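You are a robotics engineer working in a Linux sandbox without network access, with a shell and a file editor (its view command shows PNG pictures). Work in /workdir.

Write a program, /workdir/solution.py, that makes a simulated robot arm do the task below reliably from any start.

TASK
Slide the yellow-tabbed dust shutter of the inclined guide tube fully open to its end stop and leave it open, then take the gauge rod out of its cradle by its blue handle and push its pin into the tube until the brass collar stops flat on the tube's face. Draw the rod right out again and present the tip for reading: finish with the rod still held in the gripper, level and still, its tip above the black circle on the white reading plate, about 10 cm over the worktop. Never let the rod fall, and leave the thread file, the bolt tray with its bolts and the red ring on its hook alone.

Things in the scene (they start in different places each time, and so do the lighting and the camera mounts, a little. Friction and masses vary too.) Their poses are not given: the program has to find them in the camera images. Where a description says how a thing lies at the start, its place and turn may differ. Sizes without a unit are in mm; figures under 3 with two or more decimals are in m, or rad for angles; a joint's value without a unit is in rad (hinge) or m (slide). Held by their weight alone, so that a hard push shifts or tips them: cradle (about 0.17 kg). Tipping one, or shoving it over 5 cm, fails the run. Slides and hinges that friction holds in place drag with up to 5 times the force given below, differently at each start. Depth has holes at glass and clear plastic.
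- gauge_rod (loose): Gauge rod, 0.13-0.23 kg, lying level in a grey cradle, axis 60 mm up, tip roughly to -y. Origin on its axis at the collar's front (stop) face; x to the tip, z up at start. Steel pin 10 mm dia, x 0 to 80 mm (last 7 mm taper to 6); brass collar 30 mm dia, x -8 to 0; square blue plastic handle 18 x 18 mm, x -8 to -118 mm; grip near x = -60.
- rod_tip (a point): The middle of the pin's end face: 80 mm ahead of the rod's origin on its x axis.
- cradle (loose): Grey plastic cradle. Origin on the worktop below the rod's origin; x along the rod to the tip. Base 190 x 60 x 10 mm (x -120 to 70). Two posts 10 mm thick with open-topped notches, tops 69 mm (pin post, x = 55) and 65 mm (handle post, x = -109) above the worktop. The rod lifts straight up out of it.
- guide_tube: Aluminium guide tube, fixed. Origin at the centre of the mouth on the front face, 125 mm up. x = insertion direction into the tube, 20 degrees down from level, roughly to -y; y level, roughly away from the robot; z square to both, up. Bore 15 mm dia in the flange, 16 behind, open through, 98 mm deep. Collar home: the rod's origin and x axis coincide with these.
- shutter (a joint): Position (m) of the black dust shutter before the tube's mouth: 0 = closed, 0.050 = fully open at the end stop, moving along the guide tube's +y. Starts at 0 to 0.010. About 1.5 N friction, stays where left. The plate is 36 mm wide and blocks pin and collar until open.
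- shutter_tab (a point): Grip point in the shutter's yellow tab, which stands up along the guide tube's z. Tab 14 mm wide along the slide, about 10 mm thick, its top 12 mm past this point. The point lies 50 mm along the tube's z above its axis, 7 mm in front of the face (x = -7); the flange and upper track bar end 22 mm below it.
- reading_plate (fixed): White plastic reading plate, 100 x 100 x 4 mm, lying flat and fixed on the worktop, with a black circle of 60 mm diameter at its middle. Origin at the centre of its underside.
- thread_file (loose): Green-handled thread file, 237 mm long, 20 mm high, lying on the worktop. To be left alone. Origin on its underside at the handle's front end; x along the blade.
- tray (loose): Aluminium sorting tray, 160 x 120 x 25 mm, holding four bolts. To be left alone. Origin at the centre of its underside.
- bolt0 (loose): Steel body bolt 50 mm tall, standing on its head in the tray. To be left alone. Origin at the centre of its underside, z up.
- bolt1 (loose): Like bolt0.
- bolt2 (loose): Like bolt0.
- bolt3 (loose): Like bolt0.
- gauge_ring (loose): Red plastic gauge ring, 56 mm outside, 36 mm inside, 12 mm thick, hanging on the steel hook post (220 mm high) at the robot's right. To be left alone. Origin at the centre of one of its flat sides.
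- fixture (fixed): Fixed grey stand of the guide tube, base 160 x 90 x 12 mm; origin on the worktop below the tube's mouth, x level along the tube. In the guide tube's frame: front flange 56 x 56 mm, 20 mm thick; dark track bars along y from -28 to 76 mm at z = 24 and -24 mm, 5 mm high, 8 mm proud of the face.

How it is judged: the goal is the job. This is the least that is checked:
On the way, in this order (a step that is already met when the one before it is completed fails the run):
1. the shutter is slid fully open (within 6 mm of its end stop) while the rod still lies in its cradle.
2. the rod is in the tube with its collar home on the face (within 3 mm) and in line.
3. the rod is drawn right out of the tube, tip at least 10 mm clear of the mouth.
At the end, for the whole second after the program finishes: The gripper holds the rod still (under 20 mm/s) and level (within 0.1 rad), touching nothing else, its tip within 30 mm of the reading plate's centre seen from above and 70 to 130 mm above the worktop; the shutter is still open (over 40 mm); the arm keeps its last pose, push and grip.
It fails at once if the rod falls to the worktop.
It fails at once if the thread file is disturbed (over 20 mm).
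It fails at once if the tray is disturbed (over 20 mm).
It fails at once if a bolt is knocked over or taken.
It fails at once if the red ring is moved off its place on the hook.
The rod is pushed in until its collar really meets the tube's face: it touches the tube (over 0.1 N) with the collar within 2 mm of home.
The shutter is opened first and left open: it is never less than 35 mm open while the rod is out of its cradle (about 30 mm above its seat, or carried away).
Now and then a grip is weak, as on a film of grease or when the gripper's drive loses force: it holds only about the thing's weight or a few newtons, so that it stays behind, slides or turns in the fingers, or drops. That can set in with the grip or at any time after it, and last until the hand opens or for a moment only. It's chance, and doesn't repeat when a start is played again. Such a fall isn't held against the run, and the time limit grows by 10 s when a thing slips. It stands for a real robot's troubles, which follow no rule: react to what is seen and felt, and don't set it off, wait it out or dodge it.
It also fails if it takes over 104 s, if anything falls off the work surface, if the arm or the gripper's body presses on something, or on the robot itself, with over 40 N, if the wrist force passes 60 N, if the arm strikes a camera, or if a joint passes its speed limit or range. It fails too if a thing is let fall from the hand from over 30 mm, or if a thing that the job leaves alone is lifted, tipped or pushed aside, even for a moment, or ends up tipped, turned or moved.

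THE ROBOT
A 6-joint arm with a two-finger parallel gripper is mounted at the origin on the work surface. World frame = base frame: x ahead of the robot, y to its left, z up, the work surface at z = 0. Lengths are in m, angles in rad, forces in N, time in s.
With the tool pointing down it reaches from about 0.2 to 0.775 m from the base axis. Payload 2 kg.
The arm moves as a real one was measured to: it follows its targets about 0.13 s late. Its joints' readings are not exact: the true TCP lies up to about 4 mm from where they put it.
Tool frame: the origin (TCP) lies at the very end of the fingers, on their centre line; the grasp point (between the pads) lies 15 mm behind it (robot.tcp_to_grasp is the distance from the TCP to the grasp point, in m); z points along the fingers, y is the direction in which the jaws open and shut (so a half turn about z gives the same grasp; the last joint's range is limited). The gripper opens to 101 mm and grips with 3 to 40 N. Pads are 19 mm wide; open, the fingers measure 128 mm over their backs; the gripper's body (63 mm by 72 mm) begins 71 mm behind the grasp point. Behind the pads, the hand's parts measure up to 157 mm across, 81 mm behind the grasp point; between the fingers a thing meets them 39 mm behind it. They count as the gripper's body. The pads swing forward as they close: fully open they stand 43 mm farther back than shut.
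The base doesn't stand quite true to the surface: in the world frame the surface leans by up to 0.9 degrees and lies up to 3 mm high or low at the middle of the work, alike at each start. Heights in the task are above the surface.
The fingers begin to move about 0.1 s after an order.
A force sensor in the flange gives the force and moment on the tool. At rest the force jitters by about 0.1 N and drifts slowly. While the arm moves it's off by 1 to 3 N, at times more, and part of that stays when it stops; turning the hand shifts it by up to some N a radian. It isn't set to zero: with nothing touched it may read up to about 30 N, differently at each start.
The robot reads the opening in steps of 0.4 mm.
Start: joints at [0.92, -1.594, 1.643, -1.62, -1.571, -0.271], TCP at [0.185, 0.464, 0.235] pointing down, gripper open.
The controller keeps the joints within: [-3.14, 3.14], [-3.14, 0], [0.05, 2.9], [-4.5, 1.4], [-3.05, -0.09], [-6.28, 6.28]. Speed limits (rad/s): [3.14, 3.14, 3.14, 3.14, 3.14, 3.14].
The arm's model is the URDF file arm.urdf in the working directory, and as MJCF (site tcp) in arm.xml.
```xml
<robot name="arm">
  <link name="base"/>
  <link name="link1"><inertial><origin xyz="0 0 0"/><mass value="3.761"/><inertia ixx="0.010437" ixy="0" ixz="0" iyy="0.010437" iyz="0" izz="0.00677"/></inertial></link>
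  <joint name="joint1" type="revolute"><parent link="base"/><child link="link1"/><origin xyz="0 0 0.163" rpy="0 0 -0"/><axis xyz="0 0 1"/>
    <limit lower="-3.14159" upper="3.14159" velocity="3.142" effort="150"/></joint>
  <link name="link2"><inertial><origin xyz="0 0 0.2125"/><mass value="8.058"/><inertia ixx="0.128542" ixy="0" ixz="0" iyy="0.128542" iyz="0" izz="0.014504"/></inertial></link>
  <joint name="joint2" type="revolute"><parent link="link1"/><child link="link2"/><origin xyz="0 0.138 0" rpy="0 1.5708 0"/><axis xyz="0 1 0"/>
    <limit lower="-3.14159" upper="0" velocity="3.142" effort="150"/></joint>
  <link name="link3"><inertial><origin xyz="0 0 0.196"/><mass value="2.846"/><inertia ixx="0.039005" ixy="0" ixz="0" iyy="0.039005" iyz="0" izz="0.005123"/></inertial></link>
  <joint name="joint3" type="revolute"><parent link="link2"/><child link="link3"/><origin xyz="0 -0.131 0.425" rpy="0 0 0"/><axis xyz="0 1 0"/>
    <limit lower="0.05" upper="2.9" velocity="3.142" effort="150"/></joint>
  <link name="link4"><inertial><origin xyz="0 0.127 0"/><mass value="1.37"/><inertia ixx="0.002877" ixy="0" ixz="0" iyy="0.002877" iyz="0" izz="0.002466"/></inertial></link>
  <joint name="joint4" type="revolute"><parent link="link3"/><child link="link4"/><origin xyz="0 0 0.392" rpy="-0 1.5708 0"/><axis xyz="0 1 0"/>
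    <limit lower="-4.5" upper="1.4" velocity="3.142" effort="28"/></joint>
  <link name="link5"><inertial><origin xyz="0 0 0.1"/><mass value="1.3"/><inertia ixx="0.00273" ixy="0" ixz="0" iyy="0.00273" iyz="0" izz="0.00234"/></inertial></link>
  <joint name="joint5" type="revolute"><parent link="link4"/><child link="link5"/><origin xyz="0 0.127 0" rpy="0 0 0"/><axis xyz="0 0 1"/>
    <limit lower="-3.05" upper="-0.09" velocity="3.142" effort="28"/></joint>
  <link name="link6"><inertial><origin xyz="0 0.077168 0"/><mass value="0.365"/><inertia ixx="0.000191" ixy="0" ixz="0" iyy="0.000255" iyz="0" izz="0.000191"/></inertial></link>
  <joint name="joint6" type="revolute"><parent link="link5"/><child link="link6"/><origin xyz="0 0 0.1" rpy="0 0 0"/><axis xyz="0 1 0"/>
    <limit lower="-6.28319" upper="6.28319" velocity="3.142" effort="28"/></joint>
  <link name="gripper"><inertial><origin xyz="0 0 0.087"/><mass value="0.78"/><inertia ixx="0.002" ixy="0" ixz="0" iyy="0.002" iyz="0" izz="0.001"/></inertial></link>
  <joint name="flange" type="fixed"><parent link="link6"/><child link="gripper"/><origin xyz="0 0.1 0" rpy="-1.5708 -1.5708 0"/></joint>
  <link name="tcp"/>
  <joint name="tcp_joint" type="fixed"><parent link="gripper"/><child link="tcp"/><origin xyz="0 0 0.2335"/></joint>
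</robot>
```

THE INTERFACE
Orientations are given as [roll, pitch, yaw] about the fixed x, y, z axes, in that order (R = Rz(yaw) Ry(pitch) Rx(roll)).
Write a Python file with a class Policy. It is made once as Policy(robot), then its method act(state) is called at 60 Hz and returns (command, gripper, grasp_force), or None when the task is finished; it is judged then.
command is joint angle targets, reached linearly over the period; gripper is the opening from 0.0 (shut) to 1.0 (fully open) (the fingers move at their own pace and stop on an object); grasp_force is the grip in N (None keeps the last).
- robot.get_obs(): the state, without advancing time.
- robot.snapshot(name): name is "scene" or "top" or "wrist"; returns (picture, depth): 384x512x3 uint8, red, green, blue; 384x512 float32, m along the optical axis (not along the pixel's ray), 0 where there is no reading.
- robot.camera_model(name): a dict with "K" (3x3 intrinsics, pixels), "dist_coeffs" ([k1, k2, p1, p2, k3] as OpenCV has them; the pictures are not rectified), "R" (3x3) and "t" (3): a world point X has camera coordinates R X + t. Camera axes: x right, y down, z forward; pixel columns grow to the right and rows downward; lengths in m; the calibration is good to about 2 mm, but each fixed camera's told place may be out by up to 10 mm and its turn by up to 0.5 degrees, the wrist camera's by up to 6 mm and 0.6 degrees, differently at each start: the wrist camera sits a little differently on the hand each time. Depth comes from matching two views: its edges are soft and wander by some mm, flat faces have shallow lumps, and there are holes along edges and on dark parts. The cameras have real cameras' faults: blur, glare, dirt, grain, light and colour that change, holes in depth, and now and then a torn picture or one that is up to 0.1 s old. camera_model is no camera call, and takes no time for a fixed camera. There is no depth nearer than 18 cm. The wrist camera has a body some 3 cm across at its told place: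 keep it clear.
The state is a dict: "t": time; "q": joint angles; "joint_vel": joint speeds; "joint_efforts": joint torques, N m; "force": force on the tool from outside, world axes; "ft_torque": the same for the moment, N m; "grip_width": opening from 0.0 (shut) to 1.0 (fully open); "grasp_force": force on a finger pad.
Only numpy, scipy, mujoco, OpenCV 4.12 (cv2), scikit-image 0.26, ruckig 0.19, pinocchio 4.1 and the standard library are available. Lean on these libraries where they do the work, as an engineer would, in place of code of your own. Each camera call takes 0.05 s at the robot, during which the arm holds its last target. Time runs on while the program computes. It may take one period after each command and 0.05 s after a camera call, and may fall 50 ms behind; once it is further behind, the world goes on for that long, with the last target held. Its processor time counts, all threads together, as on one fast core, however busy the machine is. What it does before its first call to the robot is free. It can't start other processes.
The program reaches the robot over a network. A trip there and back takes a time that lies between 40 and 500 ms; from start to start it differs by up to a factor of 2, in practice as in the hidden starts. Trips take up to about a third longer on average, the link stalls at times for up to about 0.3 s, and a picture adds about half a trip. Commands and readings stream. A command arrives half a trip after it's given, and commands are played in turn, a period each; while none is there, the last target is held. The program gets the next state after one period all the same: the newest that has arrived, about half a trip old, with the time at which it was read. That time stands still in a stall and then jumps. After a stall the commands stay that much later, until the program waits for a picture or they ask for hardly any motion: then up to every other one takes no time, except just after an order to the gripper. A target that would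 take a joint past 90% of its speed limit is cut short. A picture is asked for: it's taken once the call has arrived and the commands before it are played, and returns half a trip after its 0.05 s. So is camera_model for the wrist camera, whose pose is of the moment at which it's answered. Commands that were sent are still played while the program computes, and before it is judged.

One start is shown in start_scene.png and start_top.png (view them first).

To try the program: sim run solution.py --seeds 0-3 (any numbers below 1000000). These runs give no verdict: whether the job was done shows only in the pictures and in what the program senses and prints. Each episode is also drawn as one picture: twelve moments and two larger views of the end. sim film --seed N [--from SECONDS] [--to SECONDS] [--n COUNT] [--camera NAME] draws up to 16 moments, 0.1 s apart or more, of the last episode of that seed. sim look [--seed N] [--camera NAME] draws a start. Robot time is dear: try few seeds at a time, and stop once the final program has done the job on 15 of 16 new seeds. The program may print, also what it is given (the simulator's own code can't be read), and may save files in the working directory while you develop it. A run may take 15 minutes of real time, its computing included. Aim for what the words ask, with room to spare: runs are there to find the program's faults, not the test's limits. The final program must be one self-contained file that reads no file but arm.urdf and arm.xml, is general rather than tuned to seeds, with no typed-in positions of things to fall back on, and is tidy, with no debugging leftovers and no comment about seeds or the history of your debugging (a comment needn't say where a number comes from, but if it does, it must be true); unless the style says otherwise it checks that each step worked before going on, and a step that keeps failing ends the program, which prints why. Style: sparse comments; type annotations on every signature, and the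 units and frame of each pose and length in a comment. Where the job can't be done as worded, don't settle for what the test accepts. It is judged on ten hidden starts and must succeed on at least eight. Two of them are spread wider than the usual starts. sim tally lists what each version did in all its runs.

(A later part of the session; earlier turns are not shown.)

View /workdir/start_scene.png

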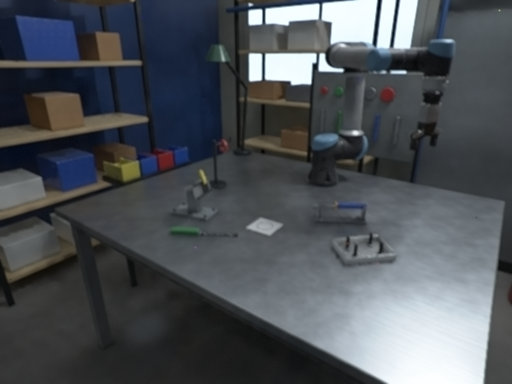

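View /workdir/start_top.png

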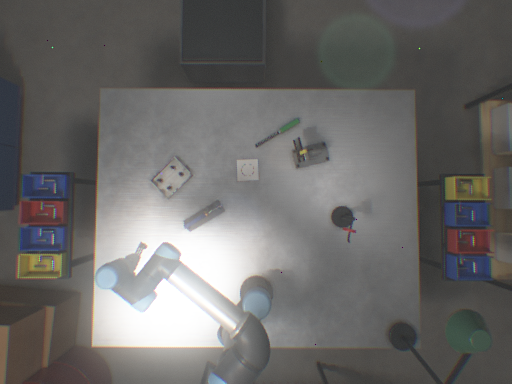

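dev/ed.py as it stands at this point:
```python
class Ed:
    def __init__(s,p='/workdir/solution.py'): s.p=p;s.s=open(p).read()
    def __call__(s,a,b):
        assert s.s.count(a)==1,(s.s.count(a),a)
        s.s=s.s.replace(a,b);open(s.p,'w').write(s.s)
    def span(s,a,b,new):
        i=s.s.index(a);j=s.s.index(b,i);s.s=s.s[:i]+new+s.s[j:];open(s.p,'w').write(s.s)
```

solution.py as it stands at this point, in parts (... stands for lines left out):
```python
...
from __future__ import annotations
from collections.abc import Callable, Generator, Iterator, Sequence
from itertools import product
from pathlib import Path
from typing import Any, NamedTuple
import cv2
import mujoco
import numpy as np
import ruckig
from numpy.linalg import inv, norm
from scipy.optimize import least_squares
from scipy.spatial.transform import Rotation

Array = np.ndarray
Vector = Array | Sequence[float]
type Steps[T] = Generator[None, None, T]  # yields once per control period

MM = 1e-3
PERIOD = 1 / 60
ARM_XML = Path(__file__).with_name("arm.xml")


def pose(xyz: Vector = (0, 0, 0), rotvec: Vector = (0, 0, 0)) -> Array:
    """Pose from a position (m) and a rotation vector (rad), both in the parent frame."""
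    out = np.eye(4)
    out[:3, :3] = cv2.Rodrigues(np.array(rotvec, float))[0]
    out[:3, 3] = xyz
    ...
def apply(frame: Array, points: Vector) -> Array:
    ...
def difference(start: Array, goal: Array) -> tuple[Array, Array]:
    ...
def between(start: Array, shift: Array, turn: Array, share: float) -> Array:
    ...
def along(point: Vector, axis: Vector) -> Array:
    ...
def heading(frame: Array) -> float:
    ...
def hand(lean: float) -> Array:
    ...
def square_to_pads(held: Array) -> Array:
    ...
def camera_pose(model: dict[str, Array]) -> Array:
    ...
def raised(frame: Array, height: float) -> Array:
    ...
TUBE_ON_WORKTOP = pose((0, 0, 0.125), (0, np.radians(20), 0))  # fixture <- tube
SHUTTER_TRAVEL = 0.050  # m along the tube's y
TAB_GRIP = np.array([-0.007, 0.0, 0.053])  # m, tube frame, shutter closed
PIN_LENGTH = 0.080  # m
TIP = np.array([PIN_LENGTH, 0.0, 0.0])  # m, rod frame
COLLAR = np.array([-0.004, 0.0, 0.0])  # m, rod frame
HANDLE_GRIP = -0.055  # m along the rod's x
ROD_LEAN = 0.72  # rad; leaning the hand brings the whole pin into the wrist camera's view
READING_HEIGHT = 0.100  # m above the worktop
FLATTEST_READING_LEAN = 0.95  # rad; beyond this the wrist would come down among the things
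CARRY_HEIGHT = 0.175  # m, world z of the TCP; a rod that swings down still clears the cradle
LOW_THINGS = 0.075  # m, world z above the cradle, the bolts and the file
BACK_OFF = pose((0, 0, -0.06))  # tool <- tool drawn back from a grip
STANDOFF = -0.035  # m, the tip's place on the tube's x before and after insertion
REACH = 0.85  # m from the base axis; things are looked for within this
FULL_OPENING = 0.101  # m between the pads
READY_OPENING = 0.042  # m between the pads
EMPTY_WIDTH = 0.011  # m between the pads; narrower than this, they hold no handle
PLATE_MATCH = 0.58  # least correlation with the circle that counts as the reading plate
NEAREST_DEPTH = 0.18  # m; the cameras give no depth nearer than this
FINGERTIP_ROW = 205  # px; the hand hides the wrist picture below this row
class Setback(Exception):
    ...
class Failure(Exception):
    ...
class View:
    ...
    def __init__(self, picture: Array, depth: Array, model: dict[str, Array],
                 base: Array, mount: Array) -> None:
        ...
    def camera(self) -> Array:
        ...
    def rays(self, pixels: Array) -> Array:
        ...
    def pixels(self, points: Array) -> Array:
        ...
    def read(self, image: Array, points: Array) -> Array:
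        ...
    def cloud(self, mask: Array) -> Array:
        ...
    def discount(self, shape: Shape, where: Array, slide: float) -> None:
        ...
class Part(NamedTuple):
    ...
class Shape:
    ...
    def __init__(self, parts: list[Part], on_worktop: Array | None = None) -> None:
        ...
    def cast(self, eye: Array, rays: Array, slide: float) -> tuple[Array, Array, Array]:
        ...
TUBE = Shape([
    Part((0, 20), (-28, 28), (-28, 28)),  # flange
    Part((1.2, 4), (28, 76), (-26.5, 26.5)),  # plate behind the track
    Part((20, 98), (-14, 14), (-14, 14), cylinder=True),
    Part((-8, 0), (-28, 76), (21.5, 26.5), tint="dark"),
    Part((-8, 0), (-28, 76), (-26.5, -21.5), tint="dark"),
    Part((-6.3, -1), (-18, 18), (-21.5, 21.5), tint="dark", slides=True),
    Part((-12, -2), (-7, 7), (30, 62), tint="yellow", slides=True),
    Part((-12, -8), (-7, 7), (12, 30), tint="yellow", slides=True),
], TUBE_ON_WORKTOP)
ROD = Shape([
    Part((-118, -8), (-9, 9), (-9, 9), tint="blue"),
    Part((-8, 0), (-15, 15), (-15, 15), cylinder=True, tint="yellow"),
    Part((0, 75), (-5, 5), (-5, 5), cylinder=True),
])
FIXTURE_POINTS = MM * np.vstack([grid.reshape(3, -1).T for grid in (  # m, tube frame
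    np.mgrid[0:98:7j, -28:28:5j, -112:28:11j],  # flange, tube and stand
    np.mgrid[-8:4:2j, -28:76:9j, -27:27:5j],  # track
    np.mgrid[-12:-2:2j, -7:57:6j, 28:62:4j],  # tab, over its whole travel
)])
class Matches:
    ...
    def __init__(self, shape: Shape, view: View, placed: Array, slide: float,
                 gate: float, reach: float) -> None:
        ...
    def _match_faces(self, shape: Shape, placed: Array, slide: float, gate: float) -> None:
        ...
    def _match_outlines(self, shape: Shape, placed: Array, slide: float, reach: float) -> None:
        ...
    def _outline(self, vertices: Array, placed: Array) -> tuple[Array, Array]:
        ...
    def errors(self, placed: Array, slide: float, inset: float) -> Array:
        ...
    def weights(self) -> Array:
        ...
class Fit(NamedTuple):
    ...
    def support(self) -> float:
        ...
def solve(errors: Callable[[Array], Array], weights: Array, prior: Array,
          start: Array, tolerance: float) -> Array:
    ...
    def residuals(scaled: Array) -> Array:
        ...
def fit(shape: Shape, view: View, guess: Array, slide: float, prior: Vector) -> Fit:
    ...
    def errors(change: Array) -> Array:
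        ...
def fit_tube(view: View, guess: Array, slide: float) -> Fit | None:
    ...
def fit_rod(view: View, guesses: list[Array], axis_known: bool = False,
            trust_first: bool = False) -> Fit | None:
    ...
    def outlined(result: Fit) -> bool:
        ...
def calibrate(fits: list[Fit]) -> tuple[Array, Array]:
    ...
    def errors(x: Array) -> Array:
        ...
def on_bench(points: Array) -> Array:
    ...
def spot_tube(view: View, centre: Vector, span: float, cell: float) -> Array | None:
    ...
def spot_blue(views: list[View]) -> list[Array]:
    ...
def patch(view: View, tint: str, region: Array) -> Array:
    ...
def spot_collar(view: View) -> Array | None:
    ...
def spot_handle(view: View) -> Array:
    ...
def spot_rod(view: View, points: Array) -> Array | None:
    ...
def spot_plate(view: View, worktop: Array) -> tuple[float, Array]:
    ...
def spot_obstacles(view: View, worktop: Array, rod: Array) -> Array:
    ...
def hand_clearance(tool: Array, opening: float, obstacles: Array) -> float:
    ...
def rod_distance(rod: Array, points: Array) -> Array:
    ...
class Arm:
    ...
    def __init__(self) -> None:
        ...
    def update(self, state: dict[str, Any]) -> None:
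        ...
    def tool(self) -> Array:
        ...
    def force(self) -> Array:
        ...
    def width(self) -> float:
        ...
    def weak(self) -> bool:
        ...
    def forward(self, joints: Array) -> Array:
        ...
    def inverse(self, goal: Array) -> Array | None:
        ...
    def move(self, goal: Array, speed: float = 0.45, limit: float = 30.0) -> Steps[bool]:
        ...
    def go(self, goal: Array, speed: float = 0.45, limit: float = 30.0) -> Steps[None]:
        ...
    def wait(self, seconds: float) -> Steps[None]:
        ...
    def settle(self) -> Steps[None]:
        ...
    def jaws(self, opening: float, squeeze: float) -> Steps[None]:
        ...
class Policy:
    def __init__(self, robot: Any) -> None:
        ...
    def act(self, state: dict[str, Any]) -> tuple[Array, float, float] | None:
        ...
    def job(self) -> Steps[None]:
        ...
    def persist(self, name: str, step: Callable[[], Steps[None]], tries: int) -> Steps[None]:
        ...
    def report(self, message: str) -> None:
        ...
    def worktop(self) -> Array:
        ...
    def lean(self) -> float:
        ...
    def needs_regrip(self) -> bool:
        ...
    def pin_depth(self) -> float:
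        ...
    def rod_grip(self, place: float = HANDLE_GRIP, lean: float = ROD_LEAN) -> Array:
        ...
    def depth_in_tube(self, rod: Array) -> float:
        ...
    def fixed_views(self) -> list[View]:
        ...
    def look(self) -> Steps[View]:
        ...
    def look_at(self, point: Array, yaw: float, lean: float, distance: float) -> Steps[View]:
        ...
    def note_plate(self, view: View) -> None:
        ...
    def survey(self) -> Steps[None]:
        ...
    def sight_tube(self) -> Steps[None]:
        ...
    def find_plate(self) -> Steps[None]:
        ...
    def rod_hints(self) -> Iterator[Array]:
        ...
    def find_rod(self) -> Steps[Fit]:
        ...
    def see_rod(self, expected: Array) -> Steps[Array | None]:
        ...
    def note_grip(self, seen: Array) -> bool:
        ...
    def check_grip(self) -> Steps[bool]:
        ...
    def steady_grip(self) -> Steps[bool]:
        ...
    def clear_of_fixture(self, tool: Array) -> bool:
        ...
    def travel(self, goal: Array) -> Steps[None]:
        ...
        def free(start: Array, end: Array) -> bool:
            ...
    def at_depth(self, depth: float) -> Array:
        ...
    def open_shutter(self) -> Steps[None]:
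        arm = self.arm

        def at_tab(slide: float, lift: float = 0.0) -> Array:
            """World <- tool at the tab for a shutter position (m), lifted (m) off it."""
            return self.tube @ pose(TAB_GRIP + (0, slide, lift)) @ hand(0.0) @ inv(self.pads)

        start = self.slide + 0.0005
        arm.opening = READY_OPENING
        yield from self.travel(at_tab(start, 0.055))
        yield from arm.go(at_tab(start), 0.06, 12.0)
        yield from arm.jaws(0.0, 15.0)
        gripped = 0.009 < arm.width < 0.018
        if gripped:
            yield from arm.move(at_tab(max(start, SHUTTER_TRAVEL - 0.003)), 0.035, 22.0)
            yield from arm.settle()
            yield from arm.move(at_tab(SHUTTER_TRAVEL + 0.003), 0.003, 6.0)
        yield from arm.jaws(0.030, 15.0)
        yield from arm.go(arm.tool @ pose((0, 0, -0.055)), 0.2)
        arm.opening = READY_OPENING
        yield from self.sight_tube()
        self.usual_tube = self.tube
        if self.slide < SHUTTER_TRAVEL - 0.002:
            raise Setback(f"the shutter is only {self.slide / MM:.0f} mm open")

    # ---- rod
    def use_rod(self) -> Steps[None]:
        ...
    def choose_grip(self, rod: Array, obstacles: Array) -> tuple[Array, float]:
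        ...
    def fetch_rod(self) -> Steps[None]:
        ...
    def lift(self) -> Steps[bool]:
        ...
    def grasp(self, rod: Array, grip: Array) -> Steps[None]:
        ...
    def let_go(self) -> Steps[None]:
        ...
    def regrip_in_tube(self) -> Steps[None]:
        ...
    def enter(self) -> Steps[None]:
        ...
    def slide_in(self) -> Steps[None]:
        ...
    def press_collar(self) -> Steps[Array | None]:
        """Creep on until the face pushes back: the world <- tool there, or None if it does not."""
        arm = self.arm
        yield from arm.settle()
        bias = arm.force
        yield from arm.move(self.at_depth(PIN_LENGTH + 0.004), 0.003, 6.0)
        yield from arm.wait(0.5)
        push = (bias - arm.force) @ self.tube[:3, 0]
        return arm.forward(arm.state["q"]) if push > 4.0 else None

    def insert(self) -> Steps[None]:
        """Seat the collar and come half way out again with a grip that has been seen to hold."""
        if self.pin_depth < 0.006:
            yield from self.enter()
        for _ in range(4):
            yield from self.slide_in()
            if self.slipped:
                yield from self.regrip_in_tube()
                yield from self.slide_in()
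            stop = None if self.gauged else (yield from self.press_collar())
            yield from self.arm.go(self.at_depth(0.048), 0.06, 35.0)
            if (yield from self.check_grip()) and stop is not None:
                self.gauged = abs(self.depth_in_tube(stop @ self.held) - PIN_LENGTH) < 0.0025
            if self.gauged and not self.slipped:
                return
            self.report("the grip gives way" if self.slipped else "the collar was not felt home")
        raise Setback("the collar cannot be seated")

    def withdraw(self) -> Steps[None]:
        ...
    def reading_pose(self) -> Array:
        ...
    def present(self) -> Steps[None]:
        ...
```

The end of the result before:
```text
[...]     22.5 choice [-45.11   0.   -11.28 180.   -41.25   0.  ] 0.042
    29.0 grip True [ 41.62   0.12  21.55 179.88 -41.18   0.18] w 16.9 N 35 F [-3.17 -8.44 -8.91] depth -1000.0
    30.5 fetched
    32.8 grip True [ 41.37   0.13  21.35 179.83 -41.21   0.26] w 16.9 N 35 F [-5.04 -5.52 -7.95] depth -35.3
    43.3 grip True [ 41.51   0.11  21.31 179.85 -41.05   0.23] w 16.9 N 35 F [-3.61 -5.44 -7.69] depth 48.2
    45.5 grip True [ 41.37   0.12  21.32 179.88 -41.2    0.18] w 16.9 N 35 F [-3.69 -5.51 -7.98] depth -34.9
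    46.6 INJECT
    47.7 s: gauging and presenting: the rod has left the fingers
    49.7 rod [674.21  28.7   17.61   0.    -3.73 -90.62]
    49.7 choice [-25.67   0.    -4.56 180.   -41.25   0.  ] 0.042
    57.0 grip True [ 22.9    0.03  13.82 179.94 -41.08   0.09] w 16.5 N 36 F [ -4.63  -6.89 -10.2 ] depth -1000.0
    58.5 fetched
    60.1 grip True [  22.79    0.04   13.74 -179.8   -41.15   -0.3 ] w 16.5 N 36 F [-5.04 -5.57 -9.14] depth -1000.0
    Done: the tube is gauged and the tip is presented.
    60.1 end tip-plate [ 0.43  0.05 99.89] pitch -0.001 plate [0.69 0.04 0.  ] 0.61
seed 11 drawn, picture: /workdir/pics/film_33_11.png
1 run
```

```bash
cd /workdir/dev; python - <<'E'
from ed import Ed
rep=Ed()
rep('''ARM_XML = Path(__file__).with_name("arm.xml")
''','''ARM_XML = Path("arm.xml") if Path("arm.xml").exists() else Path(__file__).with_name("arm.xml")
''')
rep('''            raise Setback(f"the shutter is only {self.slide / MM:.0f} mm open")
''','''            raise Setback(f"the shutter is only {self.slide / MM:.0f} mm open")
        self.report(f"the shutter is {self.slide / MM:.1f} mm open")
''')
rep('''        push = (bias - arm.force) @ self.tube[:3, 0]
''','''        push = (bias - arm.force) @ self.tube[:3, 0]
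        self.report(f"the collar presses on the face with {push:.0f} N")
''')
rep('''                self.gauged = abs(self.depth_in_tube(stop @ self.held) - PIN_LENGTH) < 0.0025
''','''                gap = PIN_LENGTH - self.depth_in_tube(stop @ self.held)
                self.report(f"the collar stopped {gap / MM:.1f} mm from home")
                self.gauged = abs(gap) < 0.002
''')
rep("the collar presses on the face with","the push on the rod is")
E
cd ..; sed -n '1,/^class Arm/p' solution.py | sed -n '1,140p'; awk 'length>100{print FNR": "length}' solution.py
python - <<'E'
import ast
t=ast.parse(open('/workdir/solution.py').read())
names={n.id for n in ast.walk(t) if isinstance(n,ast.Name) and isinstance(n.ctx,ast.Load)}
for n in ast.walk(t):
    if isinstance(n,ast.FunctionDef) and (n.returns is None or any(a.annotation is None and a.arg!='self' for a in n.args.args)):print('untyped',n.name)
for n in t.body:
    if isinstance(n,(ast.Import,ast.ImportFrom)):print(*[a.name for a in n.names if (a.asname or a.name) not in names],end='')
    if isinstance(n,ast.FunctionDef) and n.name not in names:print('unused',n.name)
    if isinstance(n,ast.Assign) and n.targets[0].id not in names:print('unused',n.targets[0].id)
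E
echo; sim run solution.py --seeds 100-107
```

```text
"""Open the guide tube's shutter, gauge the tube with the rod and present the rod's tip.

Units are m, rad, N and s unless a comment says mm or px. A pose is a 4x4 matrix;
"a <- b" takes coordinates in frame b to frame a. A pose with no frames named is world <- thing.
"""
from __future__ import annotations

from collections.abc import Callable, Generator, Iterator, Sequence
from itertools import product
from pathlib import Path
from typing import Any, NamedTuple

import cv2
import mujoco
import numpy as np
import ruckig
from numpy.linalg import inv, norm
from scipy.optimize import least_squares
from scipy.spatial.transform import Rotation

Array = np.ndarray
Vector = Array | Sequence[float]
type Steps[T] = Generator[None, None, T]  # yields once per control period

MM = 1e-3
PERIOD = 1 / 60
ARM_XML = Path("arm.xml") if Path("arm.xml").exists() else Path(__file__).with_name("arm.xml")


def pose(xyz: Vector = (0, 0, 0), rotvec: Vector = (0, 0, 0)) -> Array:
    """Pose from a position (m) and a rotation vector (rad), both in the parent frame."""
    out = np.eye(4)
    out[:3, :3] = cv2.Rodrigues(np.array(rotvec, float))[0]
    out[:3, 3] = xyz
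    return out


def apply(frame: Array, points: Vector) -> Array:
    """Points (m) given in a frame, expressed in its parent."""
    return np.asarray(points) @ frame[:3, :3].T + frame[:3, 3]


def difference(start: Array, goal: Array) -> tuple[Array, Array]:
    """Shift (m) and rotation vector (rad) between two poses, in their parent frame."""
    turn = Rotation.from_matrix(goal[:3, :3] @ start[:3, :3].T).as_rotvec()
    return goal[:3, 3] - start[:3, 3], turn


def between(start: Array, shift: Array, turn: Array, share: float) -> Array:
    """The pose that lies a share of the way along a difference() from start."""
    return pose(start[:3, 3] + share * shift, share * turn) @ pose(-start[:3, 3]) @ start


def along(point: Vector, axis: Vector) -> Array:
    """World pose at a point (m) with x along the axis and y level."""
    x = np.array(axis) / norm(axis)
    y = np.array([-x[1], x[0], 0]) / norm(x[:2])
    out = pose(point)
    out[:3, :3] = np.c_[x, y, np.cross(x, y)]
    return out


def heading(frame: Array) -> float:
    """Yaw (rad, world) of a pose's x axis."""
    return float(np.arctan2(frame[1, 0], frame[0, 0]))


def hand(lean: float) -> Array:
    """Thing <- tool rotation: fingers down the thing's z, swung by lean (rad) towards its x."""
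    return pose(rotvec=(0, -lean, 0)) @ pose(rotvec=(np.pi, 0, 0))


def square_to_pads(held: Array) -> Array:
    """Tool <- rod, rolled about the rod's axis so that its handle lies flat on the pads."""
    return held @ pose(rotvec=(np.arctan2(-held[1, 2], -held[1, 1]), 0, 0))


def camera_pose(model: dict[str, Array]) -> Array:
    """World <- camera from a camera model."""
    return inv(np.vstack([np.c_[model["R"], model["t"]], (0, 0, 0, 1)]))


def raised(frame: Array, height: float) -> Array:
    """A world pose moved up by height (m)."""
    return pose((0, 0, height)) @ frame


TUBE_ON_WORKTOP = pose((0, 0, 0.125), (0, np.radians(20), 0))  # fixture <- tube
SHUTTER_TRAVEL = 0.050  # m along the tube's y
TAB_GRIP = np.array([-0.007, 0.0, 0.053])  # m, tube frame, shutter closed
PIN_LENGTH = 0.080  # m
TIP = np.array([PIN_LENGTH, 0.0, 0.0])  # m, rod frame
COLLAR = np.array([-0.004, 0.0, 0.0])  # m, rod frame
HANDLE_GRIP = -0.055  # m along the rod's x
ROD_LEAN = 0.72  # rad; leaning the hand brings the whole pin into the wrist camera's view
READING_HEIGHT = 0.100  # m above the worktop
FLATTEST_READING_LEAN = 0.95  # rad; beyond this the wrist would come down among the things
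CARRY_HEIGHT = 0.175  # m, world z of the TCP; a rod that swings down still clears the cradle
LOW_THINGS = 0.075  # m, world z above the cradle, the bolts and the file
BACK_OFF = pose((0, 0, -0.06))  # tool <- tool drawn back from a grip
STANDOFF = -0.035  # m, the tip's place on the tube's x before and after insertion
REACH = 0.85  # m from the base axis; things are looked for within this
FULL_OPENING = 0.101  # m between the pads
READY_OPENING = 0.042  # m between the pads
EMPTY_WIDTH = 0.011  # m between the pads; narrower than this, they hold no handle
PLATE_MATCH = 0.58  # least correlation with the circle that counts as the reading plate
NEAREST_DEPTH = 0.18  # m; the cameras give no depth nearer than this
FINGERTIP_ROW = 205  # px; the hand hides the wrist picture below this row


class Setback(Exception):
    """A step did not work; it may be tried again."""


class Failure(Exception):
    """The job cannot go on."""


# ---------------------------------------------------------------- perception


class View:
    """A rectified picture with depth. base: world <- carrier; mount: carrier <- camera."""

    def __init__(self, picture: Array, depth: Array, model: dict[str, Array],
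                 base: Array, mount: Array) -> None:
        self.base, self.mount = base, mount
        self.focal, self.centre = np.diag(model["K"])[:2], model["K"][:2, 2]  # px
        maps = cv2.initUndistortRectifyMap(model["K"], model["dist_coeffs"], None, model["K"],
                                           depth.shape[::-1], cv2.CV_32FC1)
        rgb = cv2.remap(picture, *maps, cv2.INTER_LINEAR, borderMode=cv2.BORDER_REPLICATE)
        depth = cv2.remap(depth, *maps, cv2.INTER_NEAREST)
        rows, columns = np.indices(depth.shape)
        self.grid = self.rays(np.dstack([columns, rows]))
        self.points = self.grid * depth[..., None]  # m, camera frame
        self.valid = depth > 0
        spread = cv2.dilate(depth, None) - cv2.erode(np.where(self.valid, depth, 9), None)
        self.smooth = self.valid & (spread < 0.03 * depth)
        self.free = np.full(depth.shape, 9.0, np.float32)  # m of depth known to be unobstructed

annotations
seed 100: ran (46.59 s, 1.35 s of it while the program computed)
  peaks (forces smoothed over 0.04 s; joint_speed as a share of its limit): {'wrist_N': 18.97, 'joint_speed': 0.7}
  printed:
    18.5 s: the shutter is 49.7 mm open
    39.4 s: the push on the rod is 15 N
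    40.5 s: the collar stopped -1.0 mm from home
    Done: the tube is gauged and the tip is presented.
seed 101: ran (48.33 s, 1.51 s of it while the program computed)
  peaks (forces smoothed over 0.04 s; joint_speed as a share of its limit): {'wrist_N': 19.06, 'joint_speed': 0.72}
  printed:
    19.6 s: the shutter is 49.8 mm open
    41.0 s: the push on the rod is 18 N
    42.2 s: the collar stopped -0.5 mm from home
    Done: the tube is gauged and the tip is presented.
seed 102: ran (48.23 s, 2.02 s of it while the program computed)
  peaks (forces smoothed over 0.04 s; joint_speed as a share of its limit): {'wrist_N': 20.45, 'joint_speed': 0.75}
  printed:
    18.8 s: the shutter is 50.6 mm open
    40.6 s: the push on the rod is 18 N
    41.8 s: the collar stopped -0.8 mm from home
    Done: the tube is gauged and the tip is presented.
seed 103: ran (50.88 s, 1.38 s of it while the program computed)
  peaks (forces smoothed over 0.04 s; joint_speed as a share of its limit): {'wrist_N': 20.86, 'joint_speed': 0.66}
  printed:
    20.2 s: the shutter is 50.1 mm open
    43.1 s: the push on the rod is 20 N
    44.5 s: the collar stopped -0.6 mm from home
    Done: the tube is gauged and the tip is presented.
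seed 104: ran (44.93 s, 1.45 s of it while the program computed)
  peaks (forces smoothed over 0.04 s; joint_speed as a share of its limit): {'wrist_N': 18.17, 'joint_speed': 0.7}
  printed:
    17.9 s: the shutter is 50.1 mm open
    38.1 s: the push on the rod is 13 N
    39.3 s: the collar stopped -0.8 mm from home
    Done: the tube is gauged and the tip is presented.
seed 105: ran (46.09 s, 1.44 s of it while the program computed)
  peaks (forces smoothed over 0.04 s; joint_speed as a share of its limit): {'wrist_N': 16.21, 'joint_speed': 0.67}
  printed:
    18.4 s: the shutter is 50.0 mm open
    39.0 s: the push on the rod is 14 N
    40.1 s: the collar stopped -0.8 mm from home
    Done: the tube is gauged and the tip is presented.
seed 106: ran (45.1 s, 1.42 s of it while the program computed)
  peaks (forces smoothed over 0.04 s; joint_speed as a share of its limit): {'wrist_N': 16.19, 'joint_speed': 0.67}
  printed:
    18.1 s: the shutter is 50.2 mm open
    38.2 s: the push on the rod is 14 N
    39.4 s: the collar stopped -0.5 mm from home
    Done: the tube is gauged and the tip is presented.
seed 107: ran (49.89 s, 1.76 s of it while the program computed)
  peaks (forces smoothed over 0.04 s; joint_speed as a share of its limit): {'wrist_N': 21.3, 'joint_speed': 0.68}
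  printed:
    20.0 s: the shutter is 50.1 mm open
    41.9 s: the push on the rod is 18 N
    43.2 s: the collar stopped -0.3 mm from home
    Done: the tube is gauged and the tip is presented.
seed 100 drawn, picture: /workdir/pics/film_41_100.png
seed 101 drawn, picture: /workdir/pics/film_41_101.png
seed 102 drawn, picture: /workdir/pics/film_41_102.png
seed 103 drawn, picture: /workdir/pics/film_41_103.png
seed 104 drawn, picture: /workdir/pics/film_41_104.png
seed 105 drawn, picture: /workdir/pics/film_41_105.png
seed 106 drawn, picture: /workdir/pics/film_41_106.png
seed 107 drawn, picture: /workdir/pics/film_41_107.png
8 run
```

```bash
cd /workdir; sim run solution.py --seeds 108-115; python - <<'E'
import cv2,glob,numpy as np
for name,seeds in(('a',range(100,108)),('b',range(108,116))):
    ims=[cv2.imread(sorted(glob.glob(f'pics/film_*_{s}.png'))[-1])[675:] for s in seeds]
    ims=[cv2.resize(i,None,fx=.8,fy=.8,interpolation=cv2.INTER_AREA) for i in ims]
    cv2.imwrite(f'data/{name}.png',np.vstack([np.hstack(ims[i:i+2]) for i in range(0,8,2)]))
E
```

View /workdir/data/a.png

View /workdir/data/b.png

```text
seed 108: ran (55.23 s, 1.62 s of it while the program computed)
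  peaks (forces smoothed over 0.04 s; joint_speed as a share of its limit): {'wrist_N': 16.97, 'joint_speed': 0.67}
  printed:
    19.3 s: the shutter is 49.8 mm open
    29.1 s: the grip does not hold the rod; taking it again
    48.0 s: the push on the rod is 14 N
    49.2 s: the collar stopped -1.1 mm from home
    Done: the tube is gauged and the tip is presented.
seed 109: ran (47.18 s, 1.45 s of it while the program computed)
  peaks (forces smoothed over 0.04 s; joint_speed as a share of its limit): {'wrist_N': 18.71, 'joint_speed': 0.71}
  printed:
    18.8 s: the shutter is 49.7 mm open
    39.8 s: the push on the rod is 19 N
    41.0 s: the collar stopped -1.1 mm from home
    Done: the tube is gauged and the tip is presented.
seed 110: ran (46.88 s, 1.49 s of it while the program computed)
  peaks (forces smoothed over 0.04 s; joint_speed as a share of its limit): {'wrist_N': 18.08, 'joint_speed': 0.74}
  printed:
    18.7 s: the shutter is 49.8 mm open
    39.8 s: the push on the rod is 18 N
    41.0 s: the collar stopped -0.5 mm from home
    Done: the tube is gauged and the tip is presented.
seed 111: ran (68.78 s, 2.15 s of it while the program computed)
  peaks (forces smoothed over 0.04 s; joint_speed as a share of its limit): {'wrist_N': 23.45, 'joint_speed': 0.72}
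  printed:
    19.9 s: the shutter is 49.7 mm open
    32.7 s: the grip does not hold the rod; taking it again
    37.6 s: the grip does not hold the rod; taking it again
    39.0 s: gauging and presenting: the rod cannot be lifted
    60.8 s: the push on the rod is 23 N
    62.1 s: the collar stopped -1.4 mm from home
    Done: the tube is gauged and the tip is presented.
seed 112: ran (45.54 s, 1.44 s of it while the program computed)
  peaks (forces smoothed over 0.04 s; joint_speed as a share of its limit): {'wrist_N': 24.37, 'joint_speed': 0.69}
  printed:
    18.4 s: the shutter is 50.3 mm open
    38.6 s: the push on the rod is 16 N
    39.8 s: the collar stopped -1.0 mm from home
    Done: the tube is gauged and the tip is presented.
seed 113: ran (49.75 s, 1.6 s of it while the program computed)
  peaks (forces smoothed over 0.04 s; joint_speed as a share of its limit): {'wrist_N': 21.33, 'joint_speed': 0.68}
  printed:
    20.1 s: the shutter is 50.1 mm open
    42.3 s: the push on the rod is 18 N
    43.6 s: the collar stopped -0.2 mm from home
    Done: the tube is gauged and the tip is presented.
seed 114: ran (49.26 s, 1.49 s of it while the program computed)
  peaks (forces smoothed over 0.04 s; joint_speed as a share of its limit): {'wrist_N': 19.85, 'joint_speed': 0.73}
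  printed:
    19.5 s: the shutter is 49.9 mm open
    41.6 s: the push on the rod is 20 N
    42.9 s: the collar stopped -1.1 mm from home
    Done: the tube is gauged and the tip is presented.
seed 115: ran (44.41 s, 1.47 s of it while the program computed)
  peaks (forces smoothed over 0.04 s; joint_speed as a share of its limit): {'wrist_N': 19.92, 'joint_speed': 0.73}
  printed:
    18.0 s: the shutter is 49.8 mm open
    37.8 s: the push on the rod is 18 N
    39.0 s: the collar stopped -0.9 mm from home
    Done: the tube is gauged and the tip is presented.
seed 108 drawn, picture: /workdir/pics/film_49_108.png
seed 109 drawn, picture: /workdir/pics/film_49_109.png
seed 110 drawn, picture: /workdir/pics/film_49_110.png
seed 111 drawn, picture: /workdir/pics/film_49_111.png
seed 112 drawn, picture: /workdir/pics/film_49_112.png
seed 113 drawn, picture: /workdir/pics/film_49_113.png
seed 114 drawn, picture: /workdir/pics/film_49_114.png
seed 115 drawn, picture: /workdir/pics/film_49_115.png
8 run
```

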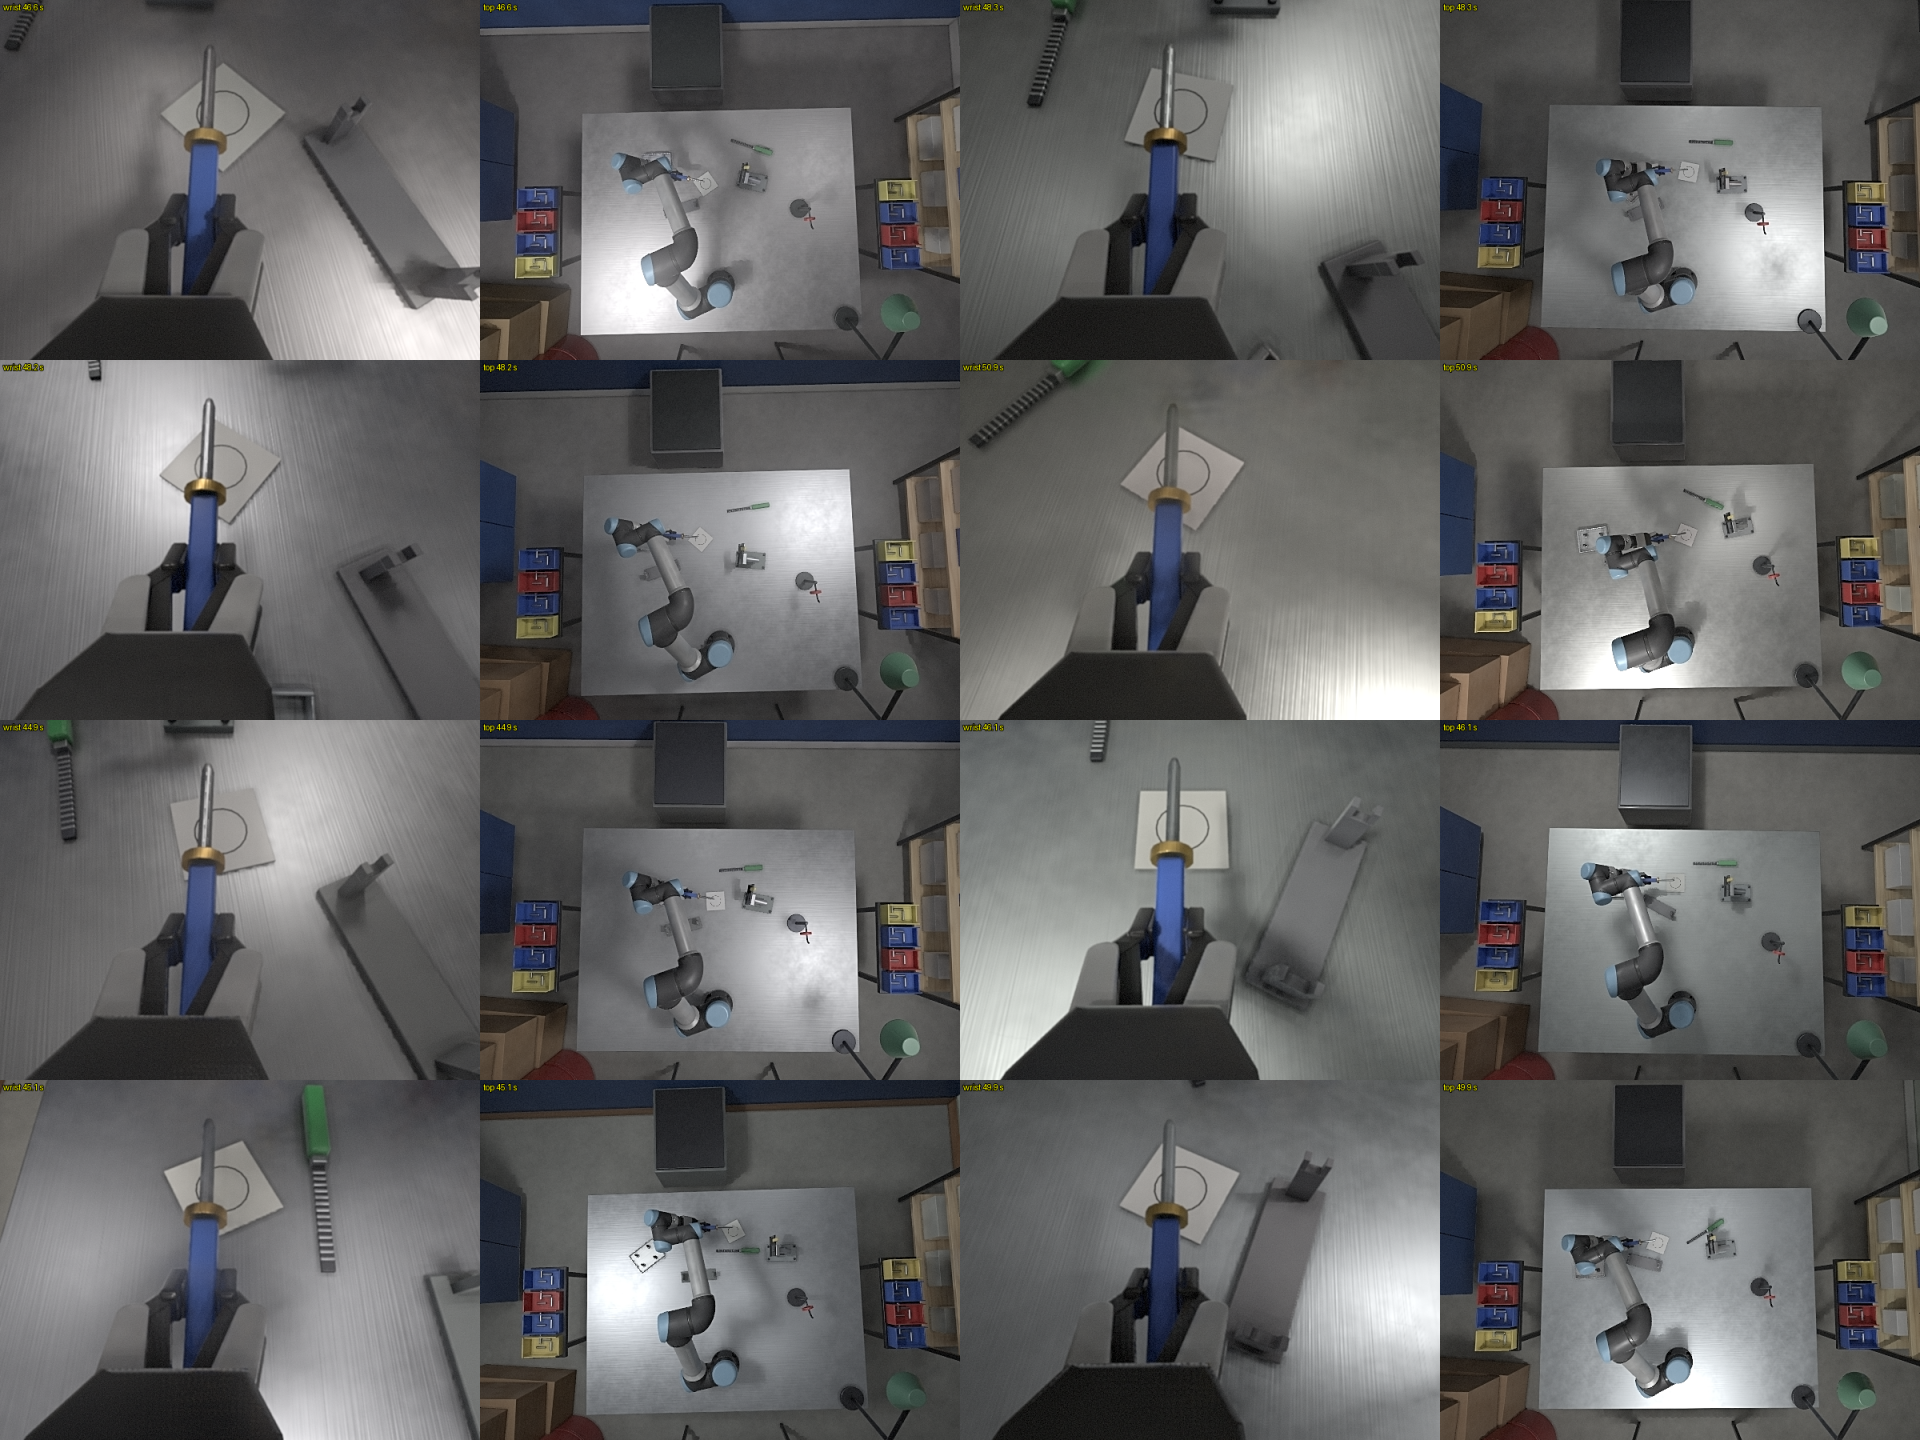

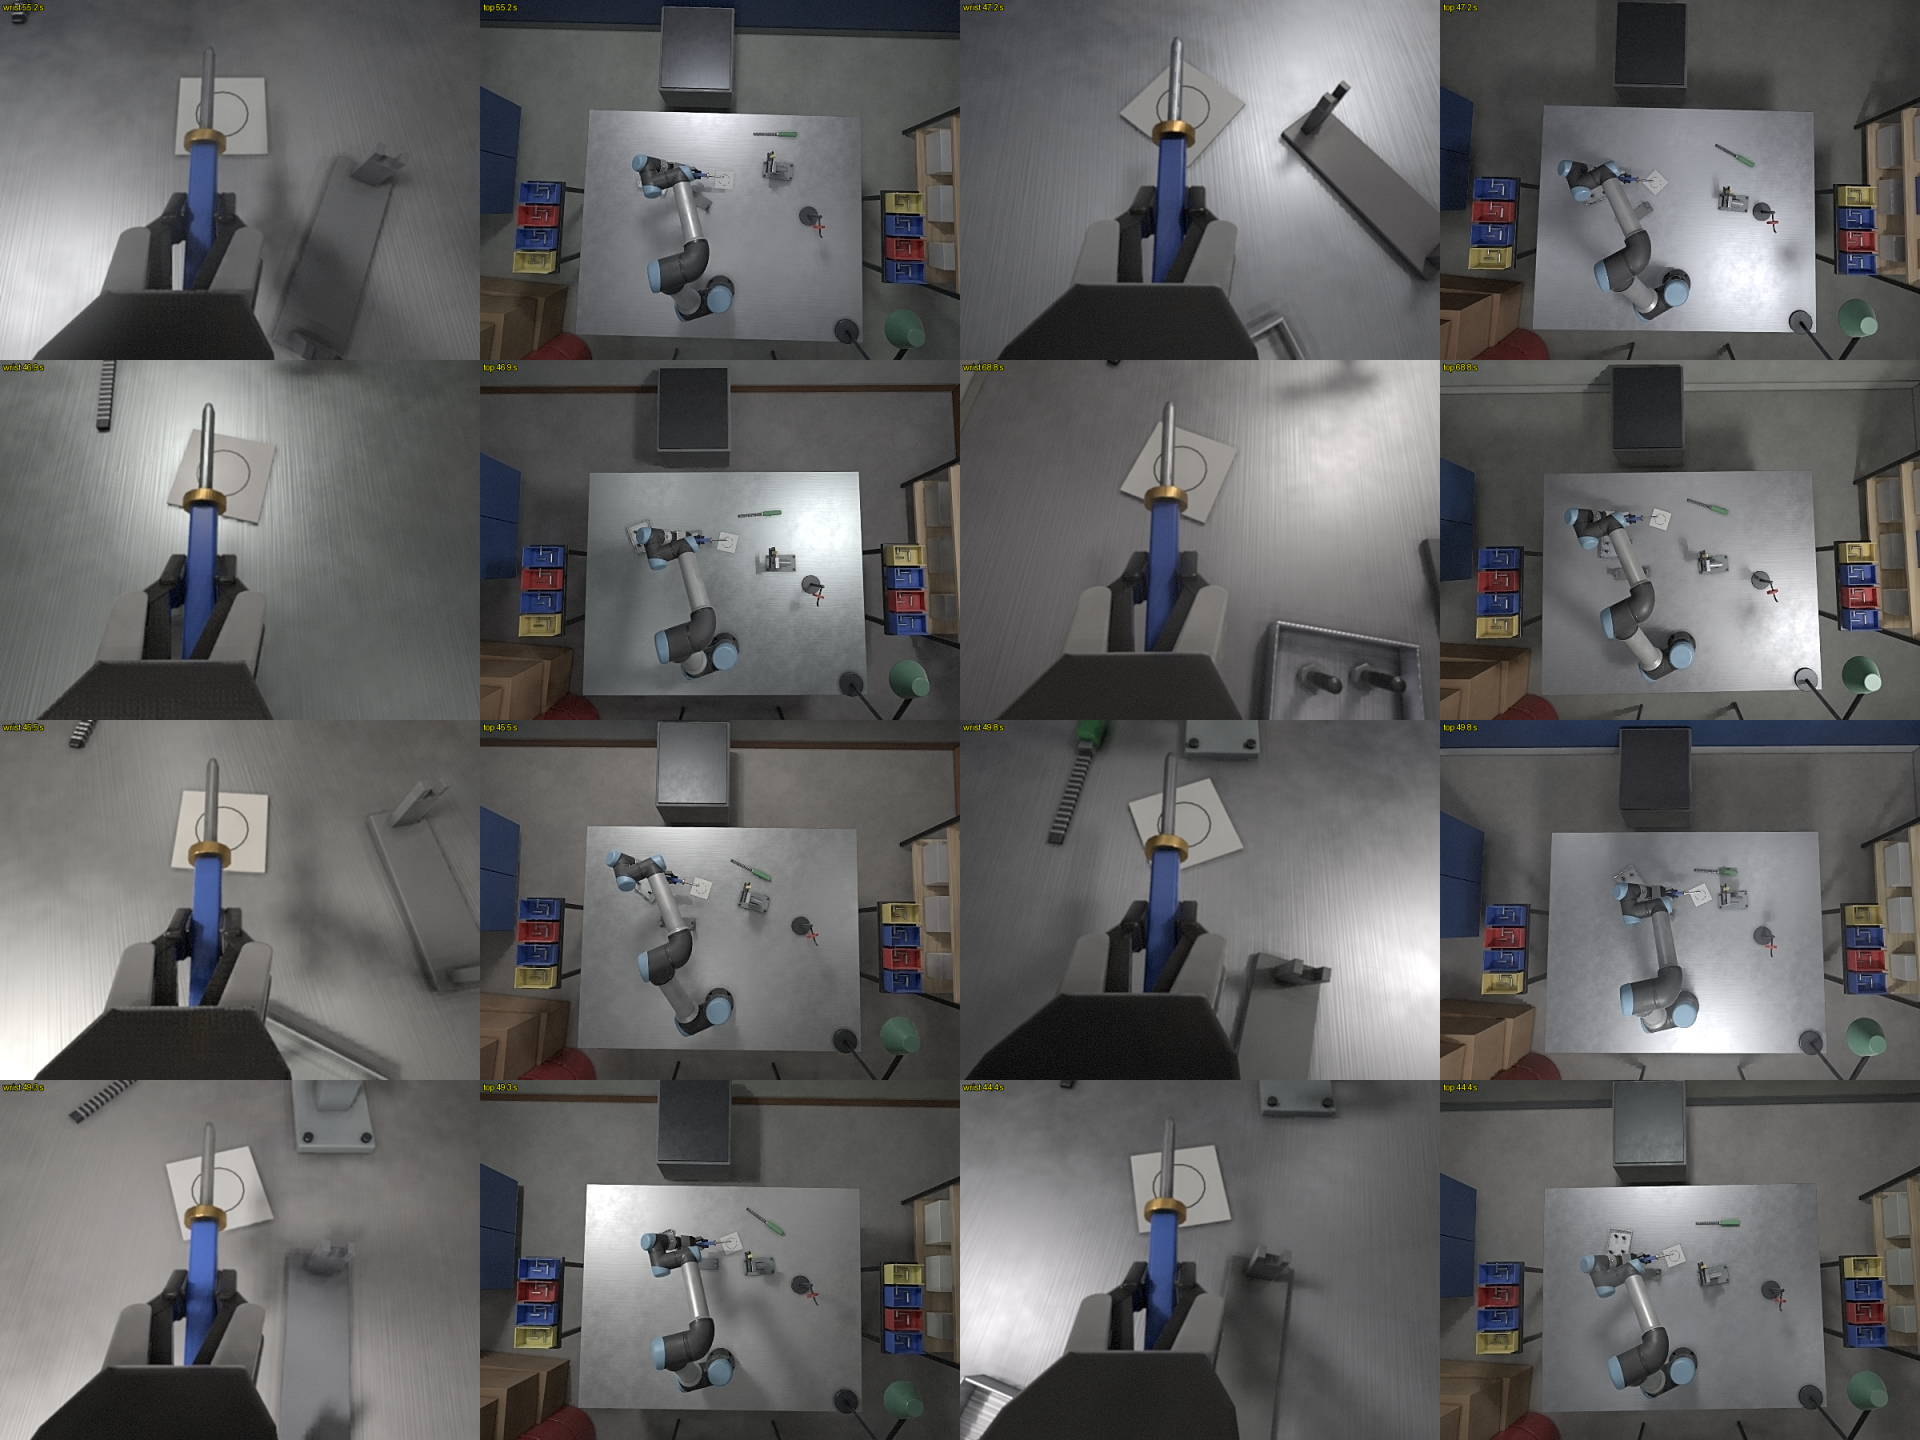

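```bash
cd /workdir; sim film --seed 111 --from 28 --to 50 --n 12 --camera wrist; sim tally; rm -rf __pycache__; ls -t pics | head -1; cp pics/$(ls -t pics | head -1) data/a.png
```

View /workdir/data/a.png

```text
picture: /workdir/pics/part_2_111.png
version 1, dev/probe0.py: 4 runs, on seeds 0-3; peak wrist force 0 N, highest fall 0 mm, largest shift of a thing to be left alone 0 mm
version 2, dev/probe1.py: 3 runs, on seeds 0-2; peak wrist force 65 N, highest fall 0 mm, largest shift of a thing to be left alone 0 mm
version 3, dev/logged.py: 3 runs, on seeds 0-2; peak wrist force 62 N, highest fall 1 mm, largest shift of a thing to be left alone 0 mm
version 4, dev/logged.py: 4 runs, on seeds 1-4; peak wrist force 22 N, highest fall 0 mm, largest shift of a thing to be left alone 0 mm
version 5, dev/logged.py: 3 runs, on seeds 1-3; peak wrist force 22 N, highest fall 1 mm, largest shift of a thing to be left alone 0 mm
version 6, dev/logged.py: 4 runs, on seeds 1-4; peak wrist force 22 N, highest fall 119 mm, largest shift of a thing to be left alone 0 mm
version 7, dev/logged.py: 3 runs, on seeds 2-4; peak wrist force 22 N, highest fall 113 mm, largest shift of a thing to be left alone 0 mm
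version 8, dev/logged.py: 6 runs, on seeds 10-15; peak wrist force 49 N, highest fall 0 mm, largest shift of a thing to be left alone 0 mm
version 9, dev/logged.py: 3 runs, on seeds 11,14-15; peak wrist force 24 N, highest fall 96 mm, largest shift of a thing to be left alone 0 mm
version 10, solution.py as it stands: 16 runs, on seeds 100-115; peak wrist force 24 N, highest fall 0 mm, largest shift of a thing to be left alone 0 mm
part_2_111.png
```

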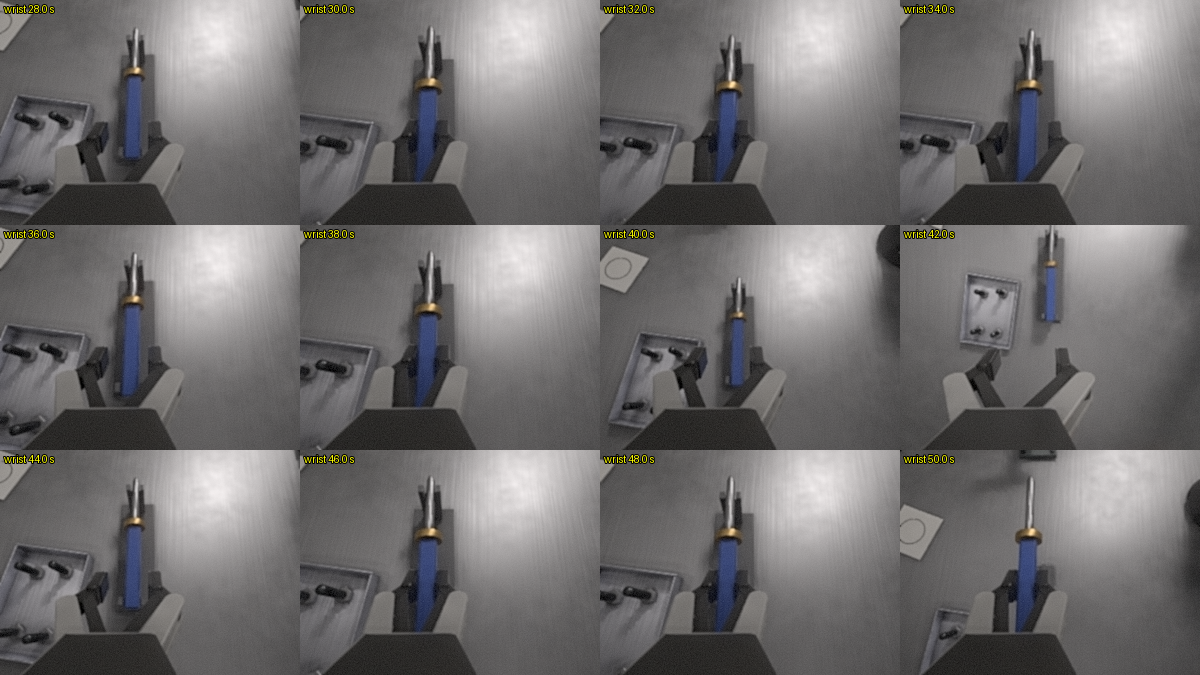

